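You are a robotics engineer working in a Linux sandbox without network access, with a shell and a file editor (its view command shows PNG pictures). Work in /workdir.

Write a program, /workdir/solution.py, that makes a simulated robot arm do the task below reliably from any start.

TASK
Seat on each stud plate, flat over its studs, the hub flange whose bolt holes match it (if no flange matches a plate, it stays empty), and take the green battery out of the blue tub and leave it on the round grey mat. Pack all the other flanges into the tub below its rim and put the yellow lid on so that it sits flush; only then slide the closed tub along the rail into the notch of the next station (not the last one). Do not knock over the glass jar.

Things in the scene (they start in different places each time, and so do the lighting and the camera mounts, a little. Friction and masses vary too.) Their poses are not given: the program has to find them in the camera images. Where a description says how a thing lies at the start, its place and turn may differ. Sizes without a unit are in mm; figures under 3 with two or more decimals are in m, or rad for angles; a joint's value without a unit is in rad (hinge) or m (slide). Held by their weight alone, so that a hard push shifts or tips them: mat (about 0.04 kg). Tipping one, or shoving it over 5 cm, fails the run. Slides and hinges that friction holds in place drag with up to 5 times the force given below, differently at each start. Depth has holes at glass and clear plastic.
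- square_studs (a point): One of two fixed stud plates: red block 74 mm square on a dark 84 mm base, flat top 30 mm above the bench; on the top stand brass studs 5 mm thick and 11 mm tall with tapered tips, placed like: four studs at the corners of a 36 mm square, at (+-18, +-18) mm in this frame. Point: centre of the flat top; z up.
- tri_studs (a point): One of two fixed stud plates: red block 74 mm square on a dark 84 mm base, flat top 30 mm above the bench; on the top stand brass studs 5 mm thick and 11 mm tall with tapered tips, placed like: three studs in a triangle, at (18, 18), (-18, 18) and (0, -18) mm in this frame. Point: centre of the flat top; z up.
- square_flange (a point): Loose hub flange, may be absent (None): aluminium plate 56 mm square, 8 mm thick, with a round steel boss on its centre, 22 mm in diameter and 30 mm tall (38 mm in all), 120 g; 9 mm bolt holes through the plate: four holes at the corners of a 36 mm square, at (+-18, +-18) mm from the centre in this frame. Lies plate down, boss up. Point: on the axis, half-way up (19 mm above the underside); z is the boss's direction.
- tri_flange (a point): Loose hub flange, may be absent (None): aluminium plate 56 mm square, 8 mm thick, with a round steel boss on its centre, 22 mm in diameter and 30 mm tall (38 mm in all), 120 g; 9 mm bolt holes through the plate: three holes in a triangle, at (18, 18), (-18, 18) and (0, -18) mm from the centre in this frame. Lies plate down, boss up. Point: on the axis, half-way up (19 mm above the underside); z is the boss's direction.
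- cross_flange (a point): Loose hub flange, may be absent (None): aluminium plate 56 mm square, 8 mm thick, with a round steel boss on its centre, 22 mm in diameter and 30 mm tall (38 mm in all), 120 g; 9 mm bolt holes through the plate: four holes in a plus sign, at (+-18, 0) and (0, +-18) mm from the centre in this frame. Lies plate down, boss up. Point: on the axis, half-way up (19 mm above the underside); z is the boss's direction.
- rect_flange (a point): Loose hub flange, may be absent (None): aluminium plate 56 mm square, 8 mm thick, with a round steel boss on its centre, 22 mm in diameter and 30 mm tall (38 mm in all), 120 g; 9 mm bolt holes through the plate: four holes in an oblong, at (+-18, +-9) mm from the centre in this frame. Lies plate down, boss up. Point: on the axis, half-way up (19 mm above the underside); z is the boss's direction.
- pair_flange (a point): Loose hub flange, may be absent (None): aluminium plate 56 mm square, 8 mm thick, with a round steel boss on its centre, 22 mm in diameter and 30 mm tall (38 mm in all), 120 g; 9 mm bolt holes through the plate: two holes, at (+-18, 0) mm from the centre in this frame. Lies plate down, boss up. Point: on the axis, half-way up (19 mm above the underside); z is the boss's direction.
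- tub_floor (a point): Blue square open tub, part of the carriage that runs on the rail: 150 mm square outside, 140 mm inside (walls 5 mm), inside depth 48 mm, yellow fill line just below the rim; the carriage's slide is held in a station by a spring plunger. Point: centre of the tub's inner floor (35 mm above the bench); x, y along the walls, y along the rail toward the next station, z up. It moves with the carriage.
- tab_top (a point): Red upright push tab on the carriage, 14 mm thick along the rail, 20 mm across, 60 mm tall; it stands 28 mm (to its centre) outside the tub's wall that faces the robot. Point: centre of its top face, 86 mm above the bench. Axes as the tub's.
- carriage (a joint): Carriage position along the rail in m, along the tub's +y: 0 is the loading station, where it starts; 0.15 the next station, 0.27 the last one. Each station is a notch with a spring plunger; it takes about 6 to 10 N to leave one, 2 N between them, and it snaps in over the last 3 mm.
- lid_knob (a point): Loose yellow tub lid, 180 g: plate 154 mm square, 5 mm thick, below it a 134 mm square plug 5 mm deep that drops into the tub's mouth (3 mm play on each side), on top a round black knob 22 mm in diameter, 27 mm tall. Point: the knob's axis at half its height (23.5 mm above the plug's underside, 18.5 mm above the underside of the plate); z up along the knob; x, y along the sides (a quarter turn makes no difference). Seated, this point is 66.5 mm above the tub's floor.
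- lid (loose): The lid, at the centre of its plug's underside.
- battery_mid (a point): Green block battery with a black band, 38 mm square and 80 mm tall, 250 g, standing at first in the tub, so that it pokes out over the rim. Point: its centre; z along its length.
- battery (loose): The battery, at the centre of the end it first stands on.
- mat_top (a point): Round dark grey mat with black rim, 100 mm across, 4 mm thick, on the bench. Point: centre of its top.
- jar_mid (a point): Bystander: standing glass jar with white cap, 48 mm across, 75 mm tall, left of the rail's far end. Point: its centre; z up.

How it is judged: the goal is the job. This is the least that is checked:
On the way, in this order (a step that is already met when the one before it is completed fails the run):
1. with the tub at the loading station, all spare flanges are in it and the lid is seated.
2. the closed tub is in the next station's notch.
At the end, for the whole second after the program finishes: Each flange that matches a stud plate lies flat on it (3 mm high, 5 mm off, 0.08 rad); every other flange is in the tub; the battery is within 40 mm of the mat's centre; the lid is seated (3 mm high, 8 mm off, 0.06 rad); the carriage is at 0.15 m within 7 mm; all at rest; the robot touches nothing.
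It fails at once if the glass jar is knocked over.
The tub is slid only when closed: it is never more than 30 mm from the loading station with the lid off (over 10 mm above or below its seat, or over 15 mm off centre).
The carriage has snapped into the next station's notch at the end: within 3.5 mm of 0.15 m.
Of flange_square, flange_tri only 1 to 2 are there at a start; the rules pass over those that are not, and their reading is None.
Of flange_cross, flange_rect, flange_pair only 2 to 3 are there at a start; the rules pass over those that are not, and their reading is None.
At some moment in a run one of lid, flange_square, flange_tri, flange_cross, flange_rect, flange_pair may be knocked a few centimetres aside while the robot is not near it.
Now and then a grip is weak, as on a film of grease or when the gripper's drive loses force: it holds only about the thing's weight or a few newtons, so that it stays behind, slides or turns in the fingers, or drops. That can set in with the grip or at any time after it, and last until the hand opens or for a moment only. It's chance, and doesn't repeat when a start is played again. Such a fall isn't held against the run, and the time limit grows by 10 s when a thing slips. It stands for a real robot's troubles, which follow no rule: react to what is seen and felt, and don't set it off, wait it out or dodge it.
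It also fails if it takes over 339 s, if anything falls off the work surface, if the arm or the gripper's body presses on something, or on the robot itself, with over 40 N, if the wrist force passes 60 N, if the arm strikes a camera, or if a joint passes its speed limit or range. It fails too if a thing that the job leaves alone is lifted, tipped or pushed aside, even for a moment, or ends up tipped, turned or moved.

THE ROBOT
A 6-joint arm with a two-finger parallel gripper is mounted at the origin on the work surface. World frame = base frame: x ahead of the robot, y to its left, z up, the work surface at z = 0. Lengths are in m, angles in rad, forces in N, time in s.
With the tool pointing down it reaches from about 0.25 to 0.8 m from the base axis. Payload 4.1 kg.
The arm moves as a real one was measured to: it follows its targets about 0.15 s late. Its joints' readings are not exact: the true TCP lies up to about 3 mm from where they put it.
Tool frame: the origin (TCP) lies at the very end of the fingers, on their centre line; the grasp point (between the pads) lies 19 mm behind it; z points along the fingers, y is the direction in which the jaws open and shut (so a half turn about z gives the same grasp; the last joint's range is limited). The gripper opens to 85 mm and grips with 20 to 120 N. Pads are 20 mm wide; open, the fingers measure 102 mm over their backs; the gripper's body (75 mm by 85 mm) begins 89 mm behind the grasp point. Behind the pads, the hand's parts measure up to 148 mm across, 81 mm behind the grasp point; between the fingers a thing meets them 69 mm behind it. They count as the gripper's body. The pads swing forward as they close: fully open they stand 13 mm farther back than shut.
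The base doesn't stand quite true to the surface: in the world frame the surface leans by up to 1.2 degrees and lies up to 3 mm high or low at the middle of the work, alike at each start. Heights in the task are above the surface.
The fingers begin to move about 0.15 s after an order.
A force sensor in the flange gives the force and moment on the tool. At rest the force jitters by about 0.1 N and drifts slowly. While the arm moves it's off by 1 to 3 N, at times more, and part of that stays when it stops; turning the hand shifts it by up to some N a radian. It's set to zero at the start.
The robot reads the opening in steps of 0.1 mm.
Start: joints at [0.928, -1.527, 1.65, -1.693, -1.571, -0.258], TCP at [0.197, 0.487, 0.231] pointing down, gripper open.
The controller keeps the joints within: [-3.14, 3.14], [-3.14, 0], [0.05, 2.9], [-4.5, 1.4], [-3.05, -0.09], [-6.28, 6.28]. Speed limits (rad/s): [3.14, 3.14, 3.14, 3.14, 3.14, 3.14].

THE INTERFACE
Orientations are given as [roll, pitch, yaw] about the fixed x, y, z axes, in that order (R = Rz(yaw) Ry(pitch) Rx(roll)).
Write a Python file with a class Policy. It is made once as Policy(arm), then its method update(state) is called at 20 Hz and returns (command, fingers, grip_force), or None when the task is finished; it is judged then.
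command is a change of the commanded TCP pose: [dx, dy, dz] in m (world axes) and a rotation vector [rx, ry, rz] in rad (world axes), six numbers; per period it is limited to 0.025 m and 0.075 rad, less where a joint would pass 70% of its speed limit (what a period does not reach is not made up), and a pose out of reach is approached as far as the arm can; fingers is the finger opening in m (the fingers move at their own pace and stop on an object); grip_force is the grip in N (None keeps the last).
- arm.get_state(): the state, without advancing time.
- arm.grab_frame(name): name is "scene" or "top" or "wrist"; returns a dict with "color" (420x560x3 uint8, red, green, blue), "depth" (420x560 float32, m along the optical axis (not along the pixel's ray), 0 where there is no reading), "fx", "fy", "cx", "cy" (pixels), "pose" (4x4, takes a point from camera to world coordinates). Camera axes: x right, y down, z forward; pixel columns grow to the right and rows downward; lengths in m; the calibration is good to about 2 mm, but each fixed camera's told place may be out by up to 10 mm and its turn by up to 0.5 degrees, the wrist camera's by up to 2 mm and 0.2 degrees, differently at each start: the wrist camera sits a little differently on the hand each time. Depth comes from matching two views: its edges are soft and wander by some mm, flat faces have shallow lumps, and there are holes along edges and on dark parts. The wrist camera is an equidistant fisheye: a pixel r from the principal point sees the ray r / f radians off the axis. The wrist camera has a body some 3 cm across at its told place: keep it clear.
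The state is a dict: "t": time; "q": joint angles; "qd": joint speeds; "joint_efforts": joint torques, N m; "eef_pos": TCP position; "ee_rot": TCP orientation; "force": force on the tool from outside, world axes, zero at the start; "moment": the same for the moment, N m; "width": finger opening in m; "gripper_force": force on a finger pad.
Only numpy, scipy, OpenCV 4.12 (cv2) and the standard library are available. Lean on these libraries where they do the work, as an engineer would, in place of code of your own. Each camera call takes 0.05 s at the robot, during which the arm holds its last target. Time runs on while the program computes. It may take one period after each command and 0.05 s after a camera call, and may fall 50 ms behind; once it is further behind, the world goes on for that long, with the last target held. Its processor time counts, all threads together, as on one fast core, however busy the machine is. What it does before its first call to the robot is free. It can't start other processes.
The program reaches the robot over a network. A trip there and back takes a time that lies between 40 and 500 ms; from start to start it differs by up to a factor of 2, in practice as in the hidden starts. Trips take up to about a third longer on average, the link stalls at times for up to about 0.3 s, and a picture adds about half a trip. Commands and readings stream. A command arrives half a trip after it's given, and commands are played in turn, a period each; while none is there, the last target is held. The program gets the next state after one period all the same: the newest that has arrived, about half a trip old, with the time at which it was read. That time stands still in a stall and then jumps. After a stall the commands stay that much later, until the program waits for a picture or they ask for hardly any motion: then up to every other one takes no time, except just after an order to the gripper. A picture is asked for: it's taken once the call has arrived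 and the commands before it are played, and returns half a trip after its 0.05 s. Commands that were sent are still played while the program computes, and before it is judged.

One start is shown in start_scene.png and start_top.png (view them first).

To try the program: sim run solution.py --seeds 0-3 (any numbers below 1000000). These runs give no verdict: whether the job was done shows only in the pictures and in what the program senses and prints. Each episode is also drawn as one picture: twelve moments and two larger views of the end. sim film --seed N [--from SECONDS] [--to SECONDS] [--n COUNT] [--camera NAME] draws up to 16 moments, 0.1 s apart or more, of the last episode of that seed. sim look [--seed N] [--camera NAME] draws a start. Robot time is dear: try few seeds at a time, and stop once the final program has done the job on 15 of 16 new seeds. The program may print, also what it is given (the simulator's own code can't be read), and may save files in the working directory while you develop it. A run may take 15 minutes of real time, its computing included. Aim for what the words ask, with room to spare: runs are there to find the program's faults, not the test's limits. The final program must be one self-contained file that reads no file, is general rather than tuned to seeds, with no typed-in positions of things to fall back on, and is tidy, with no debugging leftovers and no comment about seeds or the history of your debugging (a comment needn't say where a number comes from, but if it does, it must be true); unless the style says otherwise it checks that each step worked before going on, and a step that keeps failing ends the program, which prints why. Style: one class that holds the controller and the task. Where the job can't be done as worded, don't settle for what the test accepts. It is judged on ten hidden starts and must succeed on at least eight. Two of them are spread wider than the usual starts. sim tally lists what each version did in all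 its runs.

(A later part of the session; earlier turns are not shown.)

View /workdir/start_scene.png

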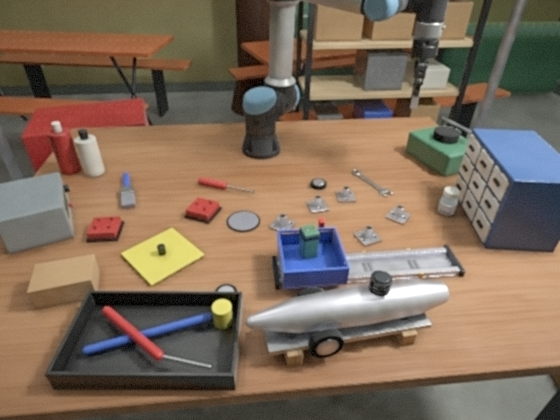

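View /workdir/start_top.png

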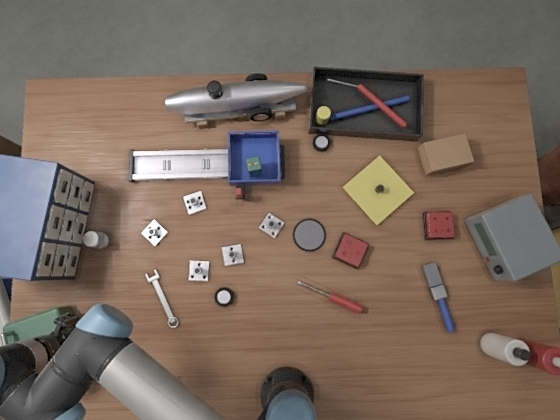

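```bash
cd /workdir; cat > solution.py <<'E'
"""Seat the matching flanges, take out the battery, pack and close the tub, slide it one station on.

The top camera says roughly where things are. The wrist camera measures each thing just before it
is gripped, again in the hand and once more after it is let go. A held thing and its target are
measured by the same camera, so that most of the calibration error cancels.

Poses are 4x4 frames in bench coordinates (the world frame levelled to the bench), in m and rad.
A thing's frame lies in the middle of its flat upper face. The hand's frame lies at the TCP, with
z pointing back up the fingers and y along the jaws. Steps that take time are generators which
yield one command per period. A step that goes wrong raises RuntimeError and is tried again.
"""
from types import SimpleNamespace as Record

import cv2
import numpy as np
from scipy import ndimage, optimize
from scipy.spatial.transform import Rotation

PERIOD = 0.05
UP = np.array([0.0, 0.0, 1.0])
QUARTER = np.pi / 2
TRIES = 5

# face: size of the upper face; height: of that face over the underside;
# tip: height of the fingertips over that face when gripping; width: what the jaws close on.
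FLANGE = Record(name="flange", face=(0.056, 0.056), height=0.008, tip=0.005, width=0.022)
LID = Record(name="lid", face=(0.154, 0.154), height=0.010, tip=0.005, width=0.022)
BATTERY = Record(name="battery", face=(0.038, 0.038), height=0.080, tip=-0.027, width=0.038)
LYING_BATTERY = Record(name="battery", face=(0.080, 0.038), height=0.038, tip=-0.024, width=0.038)

HOLES = {name: np.array(points) / 1000 for name, points in {
    "square": [(18, 18), (-18, 18), (-18, -18), (18, -18)],
    "tri": [(18, 18), (-18, 18), (0, -18)],
    "cross": [(18, 0), (-18, 0), (0, 18), (0, -18)],
    "rect": [(18, 9), (-18, 9), (-18, -9), (18, -9)],
    "pair": [(18, 0), (-18, 0)]}.items()}
STUD_PATTERNS = ("square", "tri")
HOLE_RADIUS, BOSS_HEIGHT = 0.0045, 0.030
PLATE_SIDE, STUD_HEIGHT = 0.074, 0.011
TUB_SIDE, TUB_MOUTH, TUB_DEPTH, LID_PLATE = 0.150, 0.140, 0.048, 0.005
SLOTS = 0.0325 * np.array([(1, -1), (-1, -1), (-1, 1), (1, 1)])
TAB_FACE, TAB_OUT, STATION = (0.020, 0.014), 0.103, 0.150
MAT_RADIUS, MAT_HEIGHT = 0.050, 0.004

FULL_OPEN = 0.085
GRIP_FORCE, TAB_GRIP_FORCE = 25.0, 60.0
TOUCH_FORCE, BUMP_FORCE, SLIDE_FORCE = 7.0, 25.0, 48.0
CLEAR_HEIGHT = 0.105        # the lowest point of hand or load travels at this height or above
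MAX_SPEED, MAX_ACCEL, MAX_TURN, MAX_JOINT_SPEED = 0.45, 1.5, 1.4, 2.0
MAX_LEAD = 0.002            # how far the command may run ahead of the arm when feeling for contact


class Policy:
    def __init__(self, arm):
        cv2.setNumThreads(1)
        self.arm = arm
        self.rng = np.random.default_rng(0)
        self.state = None
        self.bench = np.eye(4)          # bench coordinates to world
        self.top_shift = np.zeros(3)    # brings the top camera into line with the wrist camera
        self.hand, self.yaw = None, 0.0  # commanded hand frame and its unwrapped yaw
        self.opening, self.grip_force = FULL_OPEN, GRIP_FORCE
        self.camera_mount = None        # the wrist camera's place in the hand frame
        self.park = None                # a hand frame that leaves the top camera a free view
        self.first_view = None
        self.scenery = np.empty((0, 3))  # points on tall things around the work
        self.held = None
        self.tub = self.mat = self.battery_at = self.lid_at = self.tab_at = self.tab_home = None
        self.plates = {}                # stud pattern -> frame of the plate's top
        self.known, self.seated = set(), set()  # hole patterns seen, and those checked on their studs
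        self.in_tub = []                # frames of the flanges in the tub
        self.decoys = []                # places that turned out to hold no flange
        self.steps = self._job()

    def update(self, state):
        if self.state is None or state["t"] >= self.state["t"]:
            self.state = state
        try:
            return next(self.steps), self.opening, self.grip_force
        except StopIteration:
            self._say("job done")
        except RuntimeError as error:
            self._say(f"giving up: {error}")
        return None

    def _say(self, text):
        print(f"[{self.state['t']:5.1f} s] {text}")

    # ------------------------------------------------------------------ the task

    def _job(self):
        yield from self._level()
        plates = yield from self._attempt("surveying the bench", self._survey)
        for place in plates:
            yield from self._attempt("reading a stud plate", self._read_plate, place)
        yield from self._attempt("measuring the mat", self._measure_mat)
        yield from self._attempt("measuring the tub", self._register_tub)
        yield from self._attempt("moving the battery", self._move_battery)
        yield from self._stow_flanges()
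        yield from self._attempt("closing the tub", self._close_tub)
        yield from self._attempt("checking the battery", self._move_battery)
        yield from self._attempt("sliding the tub", self._slide_tub)

    def _attempt(self, title, step, *args):
        for _ in range(TRIES):
            try:
                return (yield from step(*args))
            except RuntimeError as error:
                reason = f"{title}: {error}"
                self._say(reason)
                yield from self._recover()
        raise RuntimeError(f"{reason} (tried {TRIES} times)")

    def _recover(self):
        """End up above the work with an empty, open hand."""
        if self.held:
            try:
                source = self.held.source
                yield from self._place(self._frame(source[:3, 3], self._yaw_of(source)), 0.015, 0.015)
            except RuntimeError as error:
                self._say(f"putting it back: {error}")
        yield from self._release()
        yield from self._rise(CLEAR_HEIGHT + 0.04)
        self.opening = FULL_OPEN

    def _level(self):
        """Take the bench plane from the wrist camera and stand the hand square to it."""
        self.hand = self._measured()
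        view = yield from self._look("wrist")
        self.camera_mount = self._into(self.hand, view.pose[:3, 3])
        self.bench = self._bench_plane(view.points)
        self._resync()
        x, y, z = self.hand[:3, 3]
        self.park = self._frame([x, -y, z], 0.0)
        yield from self._move(self._frame([x, y, z], self.yaw))

    def _survey(self):
        """Place everything roughly from the top camera; return the stud plates' places."""
        view = self.first_view = yield from self._look("top")
        z = np.where(self._in_reach(view.points), view.points[..., 2], np.nan)
        tubs = self._blobs(view, view.blue & (z > 0.025) & (z < 0.095), 0.125, 0.185)
        plates = self._blobs(view, view.red & (z > 0.020) & (z < 0.045), 0.055, 0.100)
        lid, self.mat = self._spot_lid(view), self._find_mat(view, np.array([0.5, 0.0, 0.0]), 0.55)
        if not tubs or len(plates) < 2:
            raise RuntimeError("the tub and both stud plates are not in sight")
        self.tub = self._frame(tubs[0].top, self._nearest_quarter(tubs[0].yaw, 0.0))
        self.lid_at = lid
        points = view.points[::2, ::2].reshape(-1, 3)
        off_robot = (self._apart(points, self.hand[:3, 3]) > 0.12) & (self._apart(points, np.zeros(3)) > 0.25)
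        self.scenery = points[off_robot & (points[:, 2] > 0.05) & (points[:, 2] < 0.28)
                              & (self._apart(points, tubs[0].top) > 0.11)]
        return sorted((plate.top for plate in plates[:2]), key=lambda place: place[1])

    def _read_plate(self, place):
        view = yield from self._view(place)
        pattern, frame = self._find_plate(view, place)
        if pattern in self.plates:
            raise RuntimeError(f"both plates read as {pattern}")
        self.plates[pattern] = frame

    def _measure_mat(self):
        view = yield from self._view(self.mat, 0.33, 0.02)
        self.mat = self._find_mat(view, self.mat, 0.11)

    def _register_tub(self):
        rough = self.tub[:3, 3].copy()
        yield from self._inspect_tub()
        self.battery_at = self.tub[:3, 3] + 0.03 * UP
        self.top_shift[:2] = (self.tub[:3, 3] - rough)[:2]
        self.scenery += self.top_shift
        self.first_view.points += self.top_shift
        self.first_view.pose[:3, 3] += self.top_shift
        self.lid_at += self.top_shift

    def _inspect_tub(self):
        """Measure the tub and the flanges in it; return the places of whatever is not neatly packed."""
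        view = yield from self._view(self.tub[:3, 3], 0.28, 0.015, self._yaw_of(self.tub))
        self.tub = self._find_tub(view)
        found = [self._find_flange(view, boss) for boss in self._spot_bosses(view) if self._over_tub(boss)]
        self.in_tub = [frame for frame in found if frame is not None]
        untidy = []
        for frame in self.in_tub:
            local = self._into(self.tub, frame[:3, 3])
            flat = abs(local[2] + TUB_DEPTH - FLANGE.height) < 0.003 and self._tilt_of(frame) < 0.07
            if not flat or self._apart(SLOTS, local).min() > 0.008:
                untidy.append(frame[:3, 3])
        local = self._into(self.tub, view.points)
        proud = (np.abs(local[..., :2]).max(axis=2) < TUB_MOUTH / 2 - 0.005) & (abs(local[..., 2] - 0.025) < 0.031)
        return untidy or [blob.top for blob in self._blobs(view, proud, 0.003, 0.2)[:1]]

    def _move_battery(self):
        """Get the battery onto the mat, if it is not seen there already."""
        for _ in range(TRIES):
            view, (kind, frame) = yield from self._seek(self.battery_at, self._find_battery, self._spot_battery)
            self.battery_at = frame[:3, 3]
            on_mat = abs(frame[2, 3] - self.mat[2] - kind.height) < 0.005
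            if on_mat and self._apart(frame[:3, 3], self.mat) < 0.02:
                self._say("the battery is on the mat")
                return
            turns = np.arange(4) * QUARTER if kind is BATTERY else (0.0, np.pi)
            yield from self._pick(view, kind, frame, turns)
            self.battery_at = self.mat + kind.height * UP
            yield from self._place(self._frame(self.battery_at, self._yaw_of(frame)), 0.006, 0.006)
        raise RuntimeError("it does not stay on the mat")

    def _stow_flanges(self):
        """Put every flange where it belongs, until a fresh survey finds none left over."""
        places = self._spot_flanges(self.first_view)
        for _ in range(2 * TRIES):
            try:
                while places:
                    places = (yield from self._stow_flange(places[0])) + places[1:]
                places = yield from self._leftovers()
                if not places:
                    break
            except RuntimeError as error:
                self._say(f"stowing a flange: {error}")
                places = []
                yield from self._recover()
        else:
            raise RuntimeError("the flanges keep going astray")
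        spares = self.known - set(STUD_PATTERNS)
        if self.known - spares != self.seated or len(self.in_tub) < len(spares):
            raise RuntimeError("a flange is lost")
        self._say(f"seated: {', '.join(sorted(self.seated))}; flanges in the tub: {len(self.in_tub)}")

    def _leftovers(self):
        untidy = yield from self._inspect_tub()
        if untidy:
            return untidy
        view = yield from self._overview()
        bosses = self._spot_bosses(view)
        self.seated = {pattern for pattern in self.seated
                       if any(self._apart(boss, self.plates[pattern][:3, 3]) < 0.015 for boss in bosses)}
        return self._spot_flanges(view)

    def _stow_flange(self, place):
        """Take the flange near a place to its studs or the tub; return places that need another go."""
        view = yield from self._view(place)
        frame = self._find_flange(view, place)
        if frame is not None and self._apart(frame[:3, 3], view.pose[:3, 3]) > 0.015:
            view = yield from self._view(frame[:3, 3])
            frame = self._find_flange(view, frame[:3, 3])
        if frame is None:
            self.decoys.append(place)
            return []
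        for pattern in self.plates:
            if self._is_seated(frame, pattern):
                self.seated.add(pattern)
                return []
        pattern, frame = self._read_pattern(view, frame, HOLES, -1)
        self.known.add(pattern)
        yield from self._pick(view, FLANGE, frame, np.arange(24) * np.pi / 12)
        self.in_tub = [other for other in self.in_tub if self._apart(other[:3, 3], frame[:3, 3]) > 0.015]
        if pattern in self.plates:
            return (yield from self._seat_flange(pattern))
        yield from self._place(self._turned_to_suit(self._free_slot(), self._yaw_of(self.tub)), 0.006, 0.004)
        self._say(f"put the {pattern} flange in the tub")
        return (yield from self._inspect_tub())

    def _seat_flange(self, pattern):
        plate = self.plates[pattern]
        if pattern == "square":
            plate = self._turned_to_suit(plate, self.yaw)
        yaw = self._yaw_of(plate @ np.linalg.inv(self.held.pose))
        view = yield from self._view(plate[:3, 3], yaw=yaw)
        fresh = self._find_plate(view, plate[:3, 3])[1]
        goal = self._frame(fresh[:3, 3] + FLANGE.height * UP,
                           self._nearest_quarter(self._yaw_of(fresh), self._yaw_of(plate)))
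        yield from self._place(goal, STUD_HEIGHT + 0.004, 0.004, view)
        view = yield from self._view(goal[:3, 3], yaw=yaw)
        frame = self._find_flange(view, goal[:3, 3])
        if frame is None or not self._is_seated(frame, pattern):
            raise RuntimeError(f"the {pattern} flange is not flat on its studs")
        self.seated.add(pattern)
        self._say(f"the {pattern} flange is seated")
        return []

    def _is_seated(self, frame, pattern):
        x, y, z = self._into(self.plates[pattern], frame[:3, 3])
        return np.hypot(x, y) < 0.008 and abs(z - FLANGE.height) < 0.0025 and self._tilt_of(frame) < 0.06

    def _free_slot(self):
        """The goal frame for a flange in the first corner of the tub that the others leave free."""
        def footprint(frame, side):
            return tuple(1000 * frame[:2, 3]), (1000 * side,) * 2, np.degrees(self._yaw_of(frame))

        for x, y in SLOTS:
            slot = self.tub @ self._frame([x, y, FLANGE.height - TUB_DEPTH])
            room = footprint(slot, FLANGE.face[0] + 0.006)
            if not any(cv2.rotatedRectangleIntersection(room, footprint(other, FLANGE.face[0]))[0]
                       for other in self.in_tub):
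                return slot
        raise RuntimeError("no corner of the tub is free")

    def _close_tub(self):
        seat = self.tub @ self._frame(LID_PLATE * UP)
        for _ in range(TRIES):
            view, frame = yield from self._seek(self.lid_at, self._find_lid, self._spot_lid)
            self.lid_at = frame[:3, 3]
            if self._is_flush(frame, 0.0):
                self._say("the lid is flush")
                return
            yield from self._pick(view, LID, frame, np.arange(8) * np.pi / 4)
            self.lid_at = seat[:3, 3]
            yield from self._place(self._turned_to_suit(seat, self._yaw_of(seat)), 0.010, 0.003)
        raise RuntimeError("the lid does not sit flush")

    def _is_flush(self, lid, travel):
        x, y, z = self._into(self.tub, lid[:3, 3])
        return np.hypot(x, y - travel) < 0.008 and abs(z - LID_PLATE) < 0.002 and self._tilt_of(lid) < 0.022

    def _slide_tub(self):
        """Draw the carriage by its tab until the tab is seen one station from where it began."""
        yaw, along = self._yaw_of(self.tub), self.tub[:3, 1]
        for _ in range(TRIES):
            view, lid = yield from self._seek(self.lid_at, self._find_lid, self._spot_lid, yaw)
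            self.lid_at = lid[:3, 3]
            tab = self._find_tab(view)
            if self.tab_home is None:
                self.tab_home = tab
            travel = (tab - self.tab_home) @ along
            if not self._is_flush(lid, travel):
                raise RuntimeError("the lid is no longer flush")
            if abs(STATION - travel) < 0.002:
                self._say(f"the closed tub is {1000 * travel:.1f} mm along the rail")
                return
            grip, shift = self._frame(tab - 0.028 * UP, yaw), (STATION - travel) * along
            self.opening = TAB_FACE[1] + 0.025
            yield from self._travel(self._shifted(grip, 0.07 * UP))
            yield from self._go(grip, 0.12)
            yield from self._close(TAB_FACE[1], TAB_GRIP_FORCE)
            self.lid_at = self.lid_at + shift
            yield from self._move(self._shifted(grip, shift), 0.05, SLIDE_FORCE)
            yield from self._wait(0.8)
            yield from self._release()
            yield from self._rise(CLEAR_HEIGHT + 0.04)
        raise RuntimeError("the carriage does not settle in the notch")

    # ------------------------------------------------------------------ looking, picking, placing

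    def _view(self, place, distance=0.26, beyond=0.0, yaw=None):
        """Look straight down on a place (from a little beyond it, to keep a big thing in the picture)."""
        turns = [0.0] if yaw is not None else np.array([0, 1, -1, 2, -2, 3, -3, 4]) * np.pi / 4
        yaw = np.clip(self.yaw, -0.8, 0.8) if yaw is None else yaw
        height = max(place[2] + distance - self.camera_mount[2], self._travel_height())
        if not self.held:
            self.opening = FULL_OPEN
        for z in height + np.arange(8) * 0.02:
            for turn in turns:
                hand = self._frame([*place[:2], z], yaw + turn) @ self._frame(
                    [beyond - self.camera_mount[0], -self.camera_mount[1], 0.0])
                lowest = self._shifted(hand, (CLEAR_HEIGHT - self._travel_height()) * UP)
                if self._in_reach(hand[:3, 3]) and self._clearance(lowest, FULL_OPEN, self.scenery, False) > 0.015:
                    yield from self._travel(hand)
                    return (yield from self._look("wrist"))
        raise RuntimeError("no room to look from")

    def _overview(self):
        yield from self._travel(self.park)
        return (yield from self._look("top"))

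    def _seek(self, place, find, spot, yaw=None):
        """Measure a thing where it should be; if it is not there, ask the top camera where it went."""
        view = yield from self._view(place, 0.28, 0.025, yaw)
        found = find(view, place)
        if found is None:
            place = spot((yield from self._overview()))
            view = yield from self._view(place, 0.32, 0.035, yaw)
            found = find(view, place)
        if found is None:
            raise RuntimeError("it cannot be made out")
        return view, found

    def _pick(self, view, kind, frame, turns):
        """Grip a thing square to its face, at whichever of the turns leaves the hand room, and lift it."""
        points = view.points[::2, ::2].reshape(-1, 3)
        local = self._into(frame, points)
        own = ((np.abs(local[:, :2]) < np.array(kind.face) / 2 + 0.004).all(axis=1) & (local[:, 2] < 0.004)
               | (self._apart(local, np.zeros(3)) < 0.016))
        near = (np.linalg.norm(local, axis=1) < 0.16) & (local[:, 2] > kind.tip - 0.001)
        obstacles = np.vstack([points[near & ~own & (points[:, 2] < self.hand[2, 3] - 0.005)], self.scenery])

        def merit(option):
            turn, opening = option
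            hand = frame @ self._frame(kind.tip * UP, turn)
            swing = abs(self._wrap(self._yaw_of(hand) - self.yaw))
            return (min(self._clearance(hand, opening, obstacles), 0.015) + 0.2 * opening
                    - 0.001 * swing - 0.002 * abs(np.sin(2 * turn)))

        turn, self.opening = max(((turn, kind.width + gap) for turn in turns for gap in (0.022, 0.011)), key=merit)
        grip = frame @ self._frame(kind.tip * UP, turn)
        axis = grip[:3, 2]
        yield from self._travel(self._shifted(grip, 0.055 * axis))
        if self._clearance(grip, self.opening, obstacles) > 0.004:
            yield from self._go(grip, 0.12)
        elif (yield from self._feel(-axis, 0.055)) < 0.043:
            raise RuntimeError(f"no room for the fingers around the {kind.name}")
        yield from self._close(kind.width, GRIP_FORCE)
        self.held = Record(kind=kind, pose=np.linalg.inv(self.hand) @ frame, source=frame)
        yield from self._rise(max(self._travel_height(), self.hand[2, 3] + 0.03), 0.2)

    def _place(self, goal, feel, tolerance, view=None):
        """Bring the held thing's face to the goal, the last stretch by feel, and let go once it rests there."""
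        def hand_at(lift):
            return self._shifted(goal, lift * UP) @ np.linalg.inv(self.held.pose)

        high = max(self._travel_height() - hand_at(0.0)[2, 3], feel + 0.02)
        if view is None:
            yield from self._travel(hand_at(high))
            view = yield from self._look("wrist")
        self._measure_held(view)
        yield from self._move(hand_at(high))
        yield from self._move(hand_at(feel), 0.1)
        self._measure_held((yield from self._look("wrist")))
        for nudge in 0.0015 * np.array([(0, 0, 0), (1, 0, 0), (-1, 0, 0), (0, 1, 0), (0, -1, 0)]):
            yield from self._go(self._shifted(hand_at(feel), nudge), 0.05)
            yield from self._feel(-UP, feel + tolerance)
            self._measure_held((yield from self._look("wrist", settle=False)))
            if (self._measured() @ self.held.pose)[2, 3] - goal[2, 3] < tolerance:
                break
            self._say(f"the {self.held.kind.name} stopped short of its seat")
        else:
            raise RuntimeError(f"the {self.held.kind.name} does not go down")
        yield from self._release()
        yield from self._rise(max(CLEAR_HEIGHT, self.hand[2, 3] + 0.045))

    def _turned_to_suit(self, goal, yaw):
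        """A square goal, turned by quarter turns so that the hand ends up near the given yaw."""
        wanted = yaw + self._yaw_of(self.held.pose)
        return self._frame(goal[:3, 3], self._nearest_quarter(self._yaw_of(goal), wanted))

    def _clearance(self, hand, opening, points, hollow=True):
        """Distance from the nearest point to the hand, taken as boxes and swept up along its axis."""
        local = self._into(hand, points)
        local = local[self._apart(local, np.zeros(3)) < 0.14]
        x, y, z = np.abs(local[:, 0]), np.abs(local[:, 1]), local[:, 2]
        jaw = opening / 2
        gaps = [(x - 0.011, np.maximum(y - jaw - 0.010, (jaw if hollow else 0.0) - y), -z),
                (x - 0.020, y - jaw - 0.032, 0.044 - z),
                (x - 0.040, y - 0.075, 0.085 - z),
                (abs(local[:, 0] - self.camera_mount[0]) - 0.025, abs(local[:, 1] - self.camera_mount[1]) - 0.025,
                 self.camera_mount[2] - 0.025 - z)]
        return np.linalg.norm(np.maximum(gaps, 0.0), axis=1).min(initial=1.0)

    # ------------------------------------------------------------------ arm and gripper

    def _measured(self):
        tool = np.eye(4)
        tool[:3, :3] = Rotation.from_euler("xyz", self.state["ee_rot"]).as_matrix() @ np.diag([1.0, -1.0, -1.0])
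        tool[:3, 3] = self.state["eef_pos"]
        return np.linalg.inv(self.bench) @ tool

    def _resync(self):
        """Take the commanded pose to be the measured one (true while the arm stands free)."""
        self.hand = self._measured()
        self.yaw += self._wrap(self._yaw_of(self.hand) - self.yaw)

    def _command(self, hand):
        """The world-frame increment that takes the commanded pose to a hand frame."""
        shift = hand[:3, 3] - self.hand[:3, 3]
        turn = Rotation.from_matrix(hand[:3, :3] @ self.hand[:3, :3].T).as_rotvec()
        self.hand = hand
        self.yaw += self._wrap(self._yaw_of(hand) - self.yaw)
        return np.concatenate([self.bench[:3, :3] @ shift, self.bench[:3, :3] @ turn])

    def _watch(self, max_force):
        """Break off if the load has gone or the hand has run into something."""
        if self.held and self.state["width"] < self.held.kind.width / 2:
            name, self.held = self.held.kind.name, None
            raise RuntimeError(f"the {name} slipped out of the fingers")
        force = np.linalg.norm(self.state["force"])
        if force > max_force:
            away = self._shifted(self._measured(), 0.003 * np.asarray(self.state["force"]) / force)
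            back = away[:3, 3] - self.hand[:3, 3]
            yield self._command(self._shifted(self.hand, back * 0.02 / max(np.linalg.norm(back), 0.02)))
            yield from self._move(away, max_force=np.inf)
            yield from self._wait(0.8)
            raise RuntimeError(f"the hand met {force:.0f} N")

    def _move(self, goal, speed=MAX_SPEED, max_force=BUMP_FORCE, unwind=False):
        """Command a straight move with a cosine speed profile."""
        start, yaw = self.hand, self.yaw
        turn = self._wrap(self._yaw_of(goal) - yaw)
        if unwind and abs(yaw + turn) > 3.8:
            turn -= np.copysign(2 * np.pi, yaw + turn)
        change = goal - start
        length, angle = np.linalg.norm(change[:3, 3]), abs(turn) + 1.5 * np.linalg.norm(change[:3, 2])
        radius = self._apart(np.linspace(start[:3, 3], goal[:3, 3], 9), np.zeros(3)).min()
        duration = QUARTER * max(length / speed, angle / MAX_TURN, (angle + length / radius) / MAX_JOINT_SPEED,
                                 np.sqrt(2 * (length + 0.2 * angle) / MAX_ACCEL))
        for phase in np.linspace(0.0, np.pi, int(duration / PERIOD) + 2)[1:]:
            yield from self._watch(max_force)
            share = (1 - np.cos(phase)) / 2
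            blend = start + share * change
            yield self._command(self._frame(blend[:3, 3], yaw + share * turn, blend[:3, 2]))

    def _settle(self):
        """Wait until the arm stands at the commanded pose, making up any motion that was cut off."""
        goal = self.hand
        for _ in range(2):
            deadline = self.state["t"] + 2.5
            while self.state["t"] < deadline:
                error = np.abs(self._measured() - goal)
                if error[:3, 3].max() < 0.0004 and error.max() < 0.004 and np.abs(self.state["qd"]).max() < 0.015:
                    return
                yield from self._watch(BUMP_FORCE)
                yield np.zeros(6)
            if np.linalg.norm(self.state["force"]) > TOUCH_FORCE:
                break
            self._resync()
            yield from self._move(goal, 0.1)
        raise RuntimeError("the arm does not reach its target")

    def _go(self, goal, speed):
        yield from self._move(goal, speed)
        yield from self._settle()

    def _travel_height(self):
        return CLEAR_HEIGHT + (self.held.kind.height - self.held.pose[2, 3] if self.held else 0.0)

    def _rise(self, height, speed=0.3):
        if height > self.hand[2, 3] + 0.001:
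            yield from self._move(self._shifted(self.hand, (height - self.hand[2, 3]) * UP), speed)

    def _travel(self, goal):
        """Up, across above everything on the way, and down."""
        height = max(self._travel_height(), goal[2, 3])
        yield from self._rise(height)
        yield from self._move(self._shifted(goal, (height - goal[2, 3]) * UP), unwind=True)
        yield from self._move(goal, 0.25)

    def _feel(self, direction, distance):
        """Creep along a direction until something is touched; return how far the hand got."""
        yield from self._settle()
        start, rest, sent, gone = self.hand, np.array(self.state["force"]), 0.0, 0.0
        deadline = self.state["t"] + 3.0 + 500 * distance
        while gone < distance - 0.0004 and self.state["t"] < deadline:
            yield from self._watch(SLIDE_FORCE)
            gone = (self._measured() - start)[:3, 3] @ direction
            if (rest - self.state["force"]) @ direction > TOUCH_FORCE:
                yield self._command(self._shifted(start, gone * direction))
                break
            sent = min(sent + 0.0005, gone + MAX_LEAD, distance)
            yield self._command(self._shifted(start, sent * direction))
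        return gone

    def _wait(self, seconds, done=lambda: False):
        deadline = self.state["t"] + seconds
        while self.state["t"] < deadline and not done():
            yield np.zeros(6)

    def _close(self, width, force):
        self.opening, self.grip_force = 0.0, force
        yield from self._wait(2.0, lambda: self.state["width"] < width + 0.003)
        yield from self._wait(0.25)
        if not width - 0.009 < self.state["width"] < width + 0.006:
            raise RuntimeError(f"the jaws closed to {1000 * self.state['width']:.0f} mm, not {1000 * width:.0f} mm")

    def _release(self):
        """Open the jaws just far enough to come free, as there may be walls behind them."""
        self.held = None
        if self.opening == 0.0:
            self.opening = min(self.state["width"] + 0.014, FULL_OPEN)
            yield from self._wait(2.0, lambda: self.state["width"] > self.opening - 0.002)
            yield from self._wait(0.1)

    # ------------------------------------------------------------------ finding the things

    def _spot_lid(self, view):
        lids = self._blobs(view, view.yellow & self._in_reach(view.points) & (view.points[..., 2] < 0.18), 0.07, 0.19)
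        if not lids:
            raise RuntimeError("the lid is not in sight")
        return lids[0].top

    def _spot_battery(self, view):
        """The green thing that is in the tub, or else was not there at the start."""
        likely = self._over_tub(view.points) | self._is_new(view)
        blobs = self._blobs(view, view.green & likely, 0.012, 0.11)
        if not blobs:
            raise RuntimeError("the battery is not in sight")
        return blobs[0].top

    def _is_new(self, view):
        z = view.points[..., 2]
        return (z - self.first_view.points[..., 2] > 0.015) & (z < 0.15) & self._in_reach(view.points)

    def _spot_bosses(self, view):
        """The tops of narrow grey posts that stand on something grey."""
        z = view.points[..., 2]
        nearest = ndimage.distance_transform_edt(np.isnan(z), return_distances=False, return_indices=True)
        z = cv2.medianBlur(z[tuple(nearest)], 3)
        size = int(0.034 * view.fx / (view.pose[2, 3] - 0.05))
        posts = cv2.morphologyEx(z, cv2.MORPH_TOPHAT, np.ones((size, size), np.uint8)) > 0.016
        ring = 0.02 * np.array([(np.cos(angle), np.sin(angle)) for angle in np.arange(24) * np.pi / 12])
        bosses = []
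        for post in self._blobs(view, posts & (z < min(0.14, self.hand[2, 3])) & ~view.blue, 0.007, 0.042):
            plate = self._frame(post.top - BOSS_HEIGHT * UP)
            grey = self._sample(view, view.grey.astype(np.float32), plate, ring) > 0.5
            if post.top[2] > 0.026 and np.mean(grey & (abs(self._relief(view, plate, ring)) < 0.014)) > 0.4:
                bosses.append(post.top)
        return bosses

    def _spot_flanges(self, view):
        """Places in a top view that may hold a flange which is neither seated nor in the tub."""
        done = [self.plates[pattern][:3, 3] for pattern in self.seated] + [self.battery_at]
        fallen = [blob.top for blob in self._blobs(view, self._is_new(view) & view.grey, 0.015, 0.09)]
        places = []
        for place in self._spot_bosses(view) + fallen:
            dismissed = sum(self._apart(place, decoy) < 0.015 for decoy in self.decoys) > 1
            if (self._in_reach(place) and not self._over_tub(place) and not dismissed
                    and all(self._apart(place, other) > 0.03 for other in done + places)):
                places.append(place)
        return sorted(places, key=lambda place: place[1])

    def _find_mat(self, view, around, span):
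        """The centre of the flat grey disc that stands out best from its surroundings."""
        step = 0.002
        plane, grid = self._frame([*around[:2], MAT_HEIGHT]), self._grid(span, step)
        relief = self._relief(view, plane, grid)
        flat_grey = (self._sample(view, view.grey.astype(np.float32), plane, grid) > 0.5) & ~(abs(relief) > 0.009)
        radius = np.linalg.norm(self._grid(MAT_RADIUS + 0.016, step), axis=2)
        disc, ring = radius < MAT_RADIUS, (radius >= MAT_RADIUS) & (radius < MAT_RADIUS + 0.016)
        score = cv2.filter2D(flat_grey.astype(np.float32), -1, disc / disc.sum() - ring / ring.sum())
        if score.max() < 0.55:
            raise RuntimeError("the mat is not in sight")
        centre = grid.reshape(-1, 2)[score.argmax()]
        return plane[:3, 3] + [*centre, np.median(np.nan_to_num(relief[self._apart(grid, centre) < 0.04]))]

    def _find_tub(self, view):
        near = (self._apart(view.points, self.tub[:3, 3]) < 0.14) & view.blue
        points = view.points[near & (abs(view.points[..., 2] - self.tub[2, 3]) < 0.012)]
        if len(points) < 500:
            raise RuntimeError("the tub is not where it was")
        centre, size, angle = cv2.minAreaRect(points[:, :2].copy())
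        if np.abs(np.array(size) - TUB_SIDE).max() > 0.012:
            raise RuntimeError("the tub's rim is not wholly in sight")
        rim = self._frame([*centre, np.percentile(points[:, 2], 75)], self._nearest_quarter(np.radians(angle), 0.0))
        floor = self._relief(view, self._shifted(rim, -TUB_DEPTH * UP), self._grid(0.06, 0.002))
        rim[2, 3] += np.median(floor[abs(floor) < 0.005])
        return self._fit_edges(view, rim, (TUB_SIDE, TUB_SIDE))

    def _find_tab(self, view):
        local = self._into(self.tub, view.points)
        tabs = self._blobs(view, view.red & (abs(local[..., 0] + TAB_OUT) < 0.02) & (abs(local[..., 2] - 0.003) < 0.005),
                           0.008, 0.028)
        if not tabs:
            raise RuntimeError("the tab is not in sight")
        return self._fit_face(view, self._frame(tabs[0].top, self._yaw_of(self.tub)), TAB_FACE, 0.0)[:3, 3]

    def _find_plate(self, view, place):
        """The stud pattern and the frame of the red top, the latter set by the brass tips."""
        near = (self._apart(view.points, place) < 0.085) & (abs(view.points[..., 2] - place[2]) < 0.014)
        tops = self._blobs(view, near & view.red, PLATE_SIDE - 0.01, PLATE_SIDE + 0.012)
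        if not tops:
            raise RuntimeError("the stud plate is not in sight")
        frame = self._frame([*tops[0].top[:2], np.median(tops[0].points[:, 2])], tops[0].yaw)
        pattern, frame = self._read_pattern(view, frame, STUD_PATTERNS, 1)
        tips, patch = self._shifted(frame, STUD_HEIGHT * UP), self._grid(0.005, 0.00025).reshape(-1, 2)
        seen = []
        for stud in HOLES[pattern]:
            brass = self._sample(view, view.color[..., 1] - view.color[..., 2], tips, stud + patch)
            weights = np.maximum(brass - (brass.max() + np.median(brass)) / 2, 1e-6)
            seen.append(stud + np.average(patch, axis=0, weights=weights))
        fit = cv2.estimateAffinePartial2D(HOLES[pattern], np.array(seen))[0]
        if fit is None or not np.abs(HOLES[pattern] @ fit[:, :2].T + fit[:, 2] - seen).max() < 0.0015:
            raise RuntimeError("the studs cannot be made out")
        return pattern, frame @ self._frame([*fit[:, 2], 0.0], np.arctan2(fit[1, 0], fit[0, 0]))

    def _find_flange(self, view, place):
        """The frame of the boss-up flange nearest a place, or None."""
        bosses = [boss for boss in self._spot_bosses(view) if self._apart(boss, place) < 0.07]
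        if not bosses:
            return None
        boss = min(bosses, key=lambda boss: self._apart(boss, place))
        points = view.points[np.linalg.norm(view.points - boss, axis=2) < 0.045]
        plane = self._fit_plane(points, 0.9, 0.04, (boss, BOSS_HEIGHT))
        if plane is None:
            return None
        local = self._into(plane, points)
        crown = local[(abs(local[:, 2] - BOSS_HEIGHT) < 0.004) & (np.linalg.norm(points - boss, axis=1) < 0.025)]
        if len(crown) < 30:
            return None
        centre = cv2.minEnclosingCircle(1000 * crown[:, :2].astype(np.float32))[0]
        frame = self._fit_face(view, plane @ self._frame(np.array([*centre, 0.0]) / 1000), FLANGE.face, QUARTER / 2)
        covered = np.mean(abs(self._relief(view, frame, self._grid(0.026, 0.002))) < 0.0025)
        return frame if covered > 0.4 else None

    def _find_lid(self, view, place):
        near = (self._apart(view.points, place) < 0.18) & (view.points[..., 2] < self.hand[2, 3])
        blobs = self._blobs(view, view.yellow & near, 0.07, 0.23)
        found = self._find_face(blobs[0].points, 1.0, 0.015) if blobs else None
        if found is None or np.abs(found[1] - LID.face).max() > 0.015:
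            return None
        return self._fit_face(view, found[0], LID.face, 0.06)

    def _find_battery(self, view, place):
        """Whether the battery stands or lies, and the frame of its upper face; or None."""
        near = (self._apart(view.points, place) < 0.11) & (view.points[..., 2] < self.hand[2, 3])
        blobs = self._blobs(view, view.green & near, 0.003, 0.1)
        found = self._find_face(np.vstack([blob.points for blob in blobs]), 0.8, 0.06) if blobs else None
        if found is None or not (0.028 < found[1][1] < 0.05 and found[1][0] < 0.095):
            return None
        kind = BATTERY if found[1][0] < 0.047 else LYING_BATTERY
        return kind, self._fit_face(view, found[0], kind.face, 0.1)

    def _measure_held(self, view):
        """Update where the held thing sits in the hand: it may have slid or turned."""
        hand, kind = self._measured(), self.held.kind
        local = self._into(hand, view.points)
        sunk = -kind.tip - local[..., 2]
        mine = (self._apart(local, np.zeros(3)) < kind.face[0] / 2 - 0.001) & (sunk > -0.012) & (sunk < 0.028)
        plane = self._fit_plane(view.points[mine & ~view.red], 0.7, 0.003 / kind.face[0])
        if plane is None:
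            raise RuntimeError(f"the {kind.name} cannot be seen in the hand")
        expected = hand @ self.held.pose
        foot = self._into(plane, hand[:3, 3] + 0.012 * hand[:3, 2]) * [1, 1, 0]
        start = self._frame((plane @ [*foot, 1.0])[:3], self._yaw_of(expected), plane[:3, 2])
        self.held.pose = np.linalg.inv(hand) @ self._fit_face(view, start, kind.face, QUARTER / 2 * (kind.tip > 0))

    def _read_pattern(self, view, frame, names, sign):
        """The pattern that best fits a face's holes (sign -1) or studs (+1), and the frame turned to it."""
        grid = self._grid(0.025, 0.001).reshape(-1, 2)
        fits = []
        for quarter in range(4):
            turned = frame @ self._frame(np.zeros(3), quarter * QUARTER)
            relief = sign * self._relief(view, turned, grid)
            for name in names:
                gap = np.linalg.norm(grid[:, None] - HOLES[name], axis=2).min(axis=1)
                misses = np.sum((relief > 0.003) & (gap > HOLE_RADIUS + 0.001)) + np.sum(
                    (abs(relief) < 0.002) & (gap < HOLE_RADIUS - 0.002))
                fits.append((misses, name, turned))
        return min(fits, key=lambda fit: fit[0])[1:]

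    # ------------------------------------------------------------------ vision tools

    def _look(self, camera, settle=True):
        """A picture with its colour masks and a bench point for each pixel (NaN where depth is missing)."""
        if settle:
            yield from self._settle()
        view = Record(**self.arm.grab_frame(camera), fisheye=camera == "wrist")
        self.state = self.arm.get_state()
        rows, columns = np.indices(view.depth.shape)
        x, y = (columns - view.cx) / view.fx, (rows - view.cy) / view.fy
        angle = np.hypot(x, y) + 1e-9
        stretch = np.tan(angle) / angle if view.fisheye else 1.0
        depth = np.where(view.depth > 0, view.depth, np.nan)
        points = np.dstack([x * stretch * depth, y * stretch * depth, depth])
        view.pose = np.linalg.inv(self.bench) @ view.pose
        if not view.fisheye:
            plane = self._bench_plane(self._into(np.linalg.inv(view.pose), points))
            view.pose = self._shifted(np.linalg.inv(plane) @ view.pose, self.top_shift)
        view.points = self._into(np.linalg.inv(view.pose), points).astype(np.float32)
        hue, saturation, _ = cv2.split(cv2.cvtColor(view.color, cv2.COLOR_RGB2HSV))
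        view.color = view.color.astype(np.float32)
        view.grey = saturation < 50
        view.red = ((hue < 6) | (hue > 168)) & (saturation > 50)
        view.yellow = (hue > 18) & (hue < 38) & (saturation > 45)
        view.green = (hue > 42) & (hue < 96) & (saturation > 25)
        view.blue = (hue > 100) & (hue < 130) & (saturation > 70)
        return view

    def _bench_plane(self, points):
        points = points[::4, ::4]
        plane = self._fit_plane(points[abs(points[..., 2]) < 0.04], 0.1, 0.0, tolerance=0.003)
        if plane is None:
            raise RuntimeError("the bench is not in sight")
        return self._frame(UP * (plane[:3, 3] @ plane[:3, 2]) / plane[2, 2], 0.0, plane[:3, 2])

    def _fit_plane(self, points, max_tilt, level_below, under=None, tolerance=0.0015):
        """A frame on the plane that holds most points (RANSAC), or None.

        A tilt under level_below is taken for noise; under = (point, height) asks for a plane that far below a point.
        """
        if len(points) < 80:
            return None
        points = self.rng.permutation(points)[:2500].astype(float)
        a, b, c = points[self.rng.integers(len(points), size=(3, 400))]
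        normals = np.cross(b - a, c - a)
        normals *= np.sign(normals[:, 2:]) / (np.linalg.norm(normals, axis=1, keepdims=True) + 1e-12)
        offsets = np.sum(a * normals, axis=1)
        allowed = normals[:, 2] > np.cos(max_tilt)
        if under:
            allowed &= abs(normals @ under[0] - offsets - under[1]) < 0.005
        close = (abs(points @ normals.T - offsets) < tolerance) & allowed
        inliers = close[:, close.sum(axis=0).argmax()]
        if inliers.sum() < 60:
            return None
        for _ in range(3):
            centre = points[inliers].mean(axis=0)
            normal = np.linalg.svd(points[inliers] - centre, full_matrices=False)[2][2]
            inliers = abs((points - centre) @ normal) < tolerance
        return self._frame(centre, 0.0, UP if abs(normal[2]) > np.cos(level_below) else normal * np.sign(normal[2]))

    def _find_face(self, points, max_tilt, level_below):
        """Frame (x along the longer side) and size of the main flat face among some points, or None."""
        plane = self._fit_plane(points, max_tilt, level_below)
        if plane is None:
            return None
        local = self._into(plane, points)
        centre, size, angle = cv2.minAreaRect(local[abs(local[:, 2]) < 0.003, :2].astype(np.float32))
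        return plane @ self._frame([*centre, 0.0], np.radians(angle) + QUARTER * (size[1] > size[0])), np.sort(size)[::-1]

    def _fit_face(self, view, frame, size, max_turn):
        """Shift and turn a frame in its plane until a rectangle covers the face that the depth shows."""
        step, reach = 0.001, 0.012
        grid = self._grid(np.hypot(*size) / 2 + reach + 0.005, step)
        relief = self._relief(view, frame, grid)
        votes = (abs(relief) < 0.003).astype(np.float32) - (relief < -0.003)
        distance = np.linalg.norm(grid, axis=2)
        penalty = np.where(distance < reach, 2000 * distance, np.inf)
        box = np.round(np.array(size) / step).astype(int) | 1
        fits = []
        for turn in np.linspace(-max_turn, max_turn, 2 * int(max_turn / 0.02) + 1):
            warp = cv2.getRotationMatrix2D((len(grid) // 2,) * 2, np.degrees(turn), 1.0)
            turned = cv2.warpAffine(votes, warp, votes.shape)
            inner, outer = (cv2.boxFilter(turned, -1, tuple(box + rim), normalize=False) for rim in (0, 8))
            score = 2 * inner - outer - penalty
            fits.append((score.max(), turn, grid.reshape(-1, 2)[score.argmax()]))
        _, turn, shift = max(fits, key=lambda fit: fit[0])
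        return self._fit_edges(view, frame @ self._frame(np.zeros(3), turn) @ self._frame([*shift, 0.0]), size)

    def _fit_edges(self, view, frame, size):
        """Refine a rectangle's frame on the colour edges of those parts of its outline that lie free."""
        normals = np.repeat([(1.0, 0.0), (0.0, 1.0), (-1.0, 0.0), (0.0, -1.0)], 25, axis=0)
        outline = (normals + normals[:, ::-1] * np.tile(np.linspace(-0.9, 0.9, 25), 4)[:, None]) * size / 2
        levers = np.column_stack([normals, outline[:, 0] * normals[:, 1] - outline[:, 1] * normals[:, 0]])
        for span in (0.003, 0.0015):
            free = ((abs(self._relief(view, frame, outline - 0.0025 * normals)) < 0.003)
                    & ~(self._relief(view, frame, outline + 0.003 * normals) > -0.003))
            across = np.linspace(-span, span, 31)
            profiles = self._sample(view, view.color, frame, outline[:, None] + across[:, None] * normals[:, None])
            slope = ndimage.gaussian_filter1d(profiles, 0.0004 / (across[1] - across[0]), axis=1, order=1)
            contrast = np.linalg.norm(slope, axis=2)
            free &= np.isfinite(contrast).all(axis=1)
            if free.sum() < 12:
                break
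            lever, offset = levers[free], across[contrast[free].argmax(axis=1)]
            x, y, turn = optimize.least_squares(
                lambda move: 1000 * np.concatenate([lever @ move - offset, move * [0.3, 0.3, 0.01]]),
                np.zeros(3), loss="soft_l1", f_scale=0.2).x
            frame = frame @ self._frame([x, y, 0.0], turn)
        return frame

    def _sample(self, view, image, frame, xy, blend=cv2.INTER_LINEAR):
        """The image's values where points of a frame's xy plane appear in it (NaN outside it)."""
        ray = self._into(view.pose, xy @ frame[:3, :2].T + frame[:3, 3])
        off_axis = np.hypot(ray[..., 0], ray[..., 1]) + 1e-12
        scale = np.arctan2(off_axis, ray[..., 2]) / off_axis if view.fisheye else 1 / ray[..., 2]
        pixels = ray[..., :2] * scale[..., None] * [view.fx, view.fy] + [view.cx, view.cy]
        values = cv2.remap(image, pixels.reshape(len(xy), -1, 2).astype(np.float32), None, blend,
                           borderValue=(np.nan,) * 3)
        return values.reshape(xy.shape[:-1] + image.shape[2:])

    def _relief(self, view, frame, xy):
        """How far above a frame's plane the surface lies that is seen in line with points of that plane."""
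        return self._into(frame, self._sample(view, view.points, frame, xy, cv2.INTER_NEAREST))[..., 2]

    @staticmethod
    def _blobs(view, mask, smallest, largest):
        """The patches of a mask whose sides, seen from above, lie between two sizes; biggest first."""
        mask = mask.astype(np.uint8)
        for operation in (cv2.MORPH_CLOSE, cv2.MORPH_OPEN):
            mask = cv2.morphologyEx(mask, operation, np.ones((3, 3), np.uint8))
        labels = ndimage.label(mask)[0]
        blobs = []
        for label, window in enumerate(ndimage.find_objects(labels), 1):
            points = view.points[window][(labels[window] == label) & (view.depth[window] > 0)]
            if len(points) < 9:
                continue
            centre, size, angle = cv2.minAreaRect(points[:, :2].copy())
            if smallest < min(size) and max(size) < largest:
                top = np.array([*centre, np.percentile(points[:, 2], 80)])
                blobs.append(Record(top=top, yaw=np.radians(angle), points=points))
        return sorted(blobs, key=lambda blob: -len(blob.points))

    # ------------------------------------------------------------------ geometry

    def _over_tub(self, points):
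        return np.abs(self._into(self.tub, points)[..., :2]).max(axis=-1) < TUB_MOUTH / 2

    def _in_reach(self, points):
        radius = self._apart(points, np.zeros(3))
        return (radius > 0.24) & (radius < 0.86) & (points[..., 0] > 0.1)

    @staticmethod
    def _frame(origin, yaw=0.0, normal=UP):
        """A frame turned by yaw about z, then leaned the shortest way until its z is the normal."""
        lean = Rotation.from_quat([-normal[1], normal[0], 0.0, normal[2] + np.linalg.norm(normal)])
        frame = np.eye(4)
        frame[:3, :3], frame[:3, 3] = (lean * Rotation.from_rotvec(yaw * UP)).as_matrix(), origin
        return frame

    @staticmethod
    def _yaw_of(frame):
        return np.arctan2(frame[1, 0] - frame[0, 1], frame[0, 0] + frame[1, 1])

    @staticmethod
    def _tilt_of(frame):
        return np.arccos(min(frame[2, 2], 1.0))

    @staticmethod
    def _shifted(frame, shift):
        moved = frame.copy()
        moved[:3, 3] += shift
        return moved

    @staticmethod
    def _into(frame, points):
        return (points - frame[:3, 3]) @ frame[:3, :3]

    @staticmethod
    def _apart(points, place):
        """Distance as seen from above."""
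        return np.hypot(points[..., 0] - place[0], points[..., 1] - place[1])

    @staticmethod
    def _grid(span, step):
        ticks = np.arange(-round(span / step), round(span / step) + 1) * step
        return np.dstack(np.meshgrid(ticks, ticks))

    @staticmethod
    def _wrap(angle):
        return (angle + np.pi) % (2 * np.pi) - np.pi

    @staticmethod
    def _nearest_quarter(yaw, wanted):
        return yaw + QUARTER * np.round((wanted - yaw) / QUARTER)
E
cat > devtail.py <<'E'

import pickle
np.set_printoptions(precision=2,suppress=True,linewidth=170)
Base=Policy
class Policy(Base):
    VERBOSE=True
    def __init__(s,arm):
        super().__init__(arm); s.log=[]; s.key=None; s.fmax=0
        class A:
            get_state=staticmethod(arm.get_state)
            @staticmethod
            def grab_frame(n):
                f=arm.grab_frame(n)
                if s.key is None: s.key='%05d'%(int(f['color'].sum())%100000); print('key',s.key)
                pickle.dump(dict(name=n,f=f,st=arm.get_state(),attrs={k:getattr(s,k) for k in('bench','top_shift','hand','yaw','held','tub','mat','plates','battery_at','lid_at','camera_mount')}),open('d/r%s_%05.1f.pkl'%(s.key,s.state['t']),'wb'))
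                return f
        s.arm=A
    def update(s,st):
        f=np.linalg.norm(st['force'])
        if f>18: s.fmax=max(s.fmax,f)
        elif s.fmax: s._say('  force peak %.0f'%s.fmax); s.fmax=0
        return super().update(st)
    def d(s,F): return '%s yaw %.3f tilt %.3f'%(F[:3,3]*1000,s._yaw_of(F),s._tilt_of(F))
    def _measure_held(s,v):
        old=s.held.pose; super()._measure_held(v)
        if s.VERBOSE or np.abs(old-s.held.pose)[:3,3].max()>.003 or np.abs(old-s.held.pose).max()>.05: s._say('  held %s %s w %.1f'%(s.held.kind.name,s.d(s.held.pose),s.state['width']*1000))
    def _feel(s,d,dist):
        g=yield from super()._feel(d,dist)
        if s.VERBOSE: s._say('  feel %.1f of %.1f F %s'%(g*1000,dist*1000,s.state['force']))
        return g
    def _is_seated(s,f,p):
        if s._apart(f[:3,3],s.plates[p][:3,3])<.03: s._say('  seat '+s.d(np.linalg.inv(s.plates[p])@f))
        return super()._is_seated(f,p)
    def _is_flush(s,f,t):
        if s.VERBOSE or t>.01: s._say('  lid %s travel %.1f'%(s.d(np.linalg.inv(s.tub)@f),t*1000))
        return super()._is_flush(f,t)
    def _pick(s,v,k,f,*a):
        if s.VERBOSE or s._tilt_of(f)>.03: s._say('  pick %s %s'%(k.name,s.d(f)))
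        yield from super()._pick(v,k,f,*a)
    def _find_flange(s,v,p):
        r=super()._find_flange(v,p)
        if r is None: s._say('  no flange at %s'%(p*1000))
        return r
E
cat solution.py devtail.py > dev.py; time sim run dev.py --seeds 3
```

```text
seed 3: ran (14.23 s, 0.2 s of it while the program computed)
  peaks (forces smoothed over 0.04 s; joint_speed as a share of its limit): {'wrist_N': 1.43, 'joint_speed': 0.53}
  printed:
    key 70805
    [ 11.4 s] measuring the tub: the tub's rim is not wholly in sight
    [ 11.7 s] measuring the tub: the tub's rim is not wholly in sight
    [ 12.1 s] measuring the tub: the tub's rim is not wholly in sight
    [ 12.5 s] measuring the tub: the tub's rim is not wholly in sight
    [ 12.8 s] measuring the tub: the tub's rim is not wholly in sight
    [ 12.8 s] giving up: measuring the tub: the tub's rim is not wholly in sight (tried 5 times)
seed 3 drawn, picture: /workdir/pics/film_20_3.png
1 run

real	0m24.328s
user	0m0.036s
sys	0m0.013s
```

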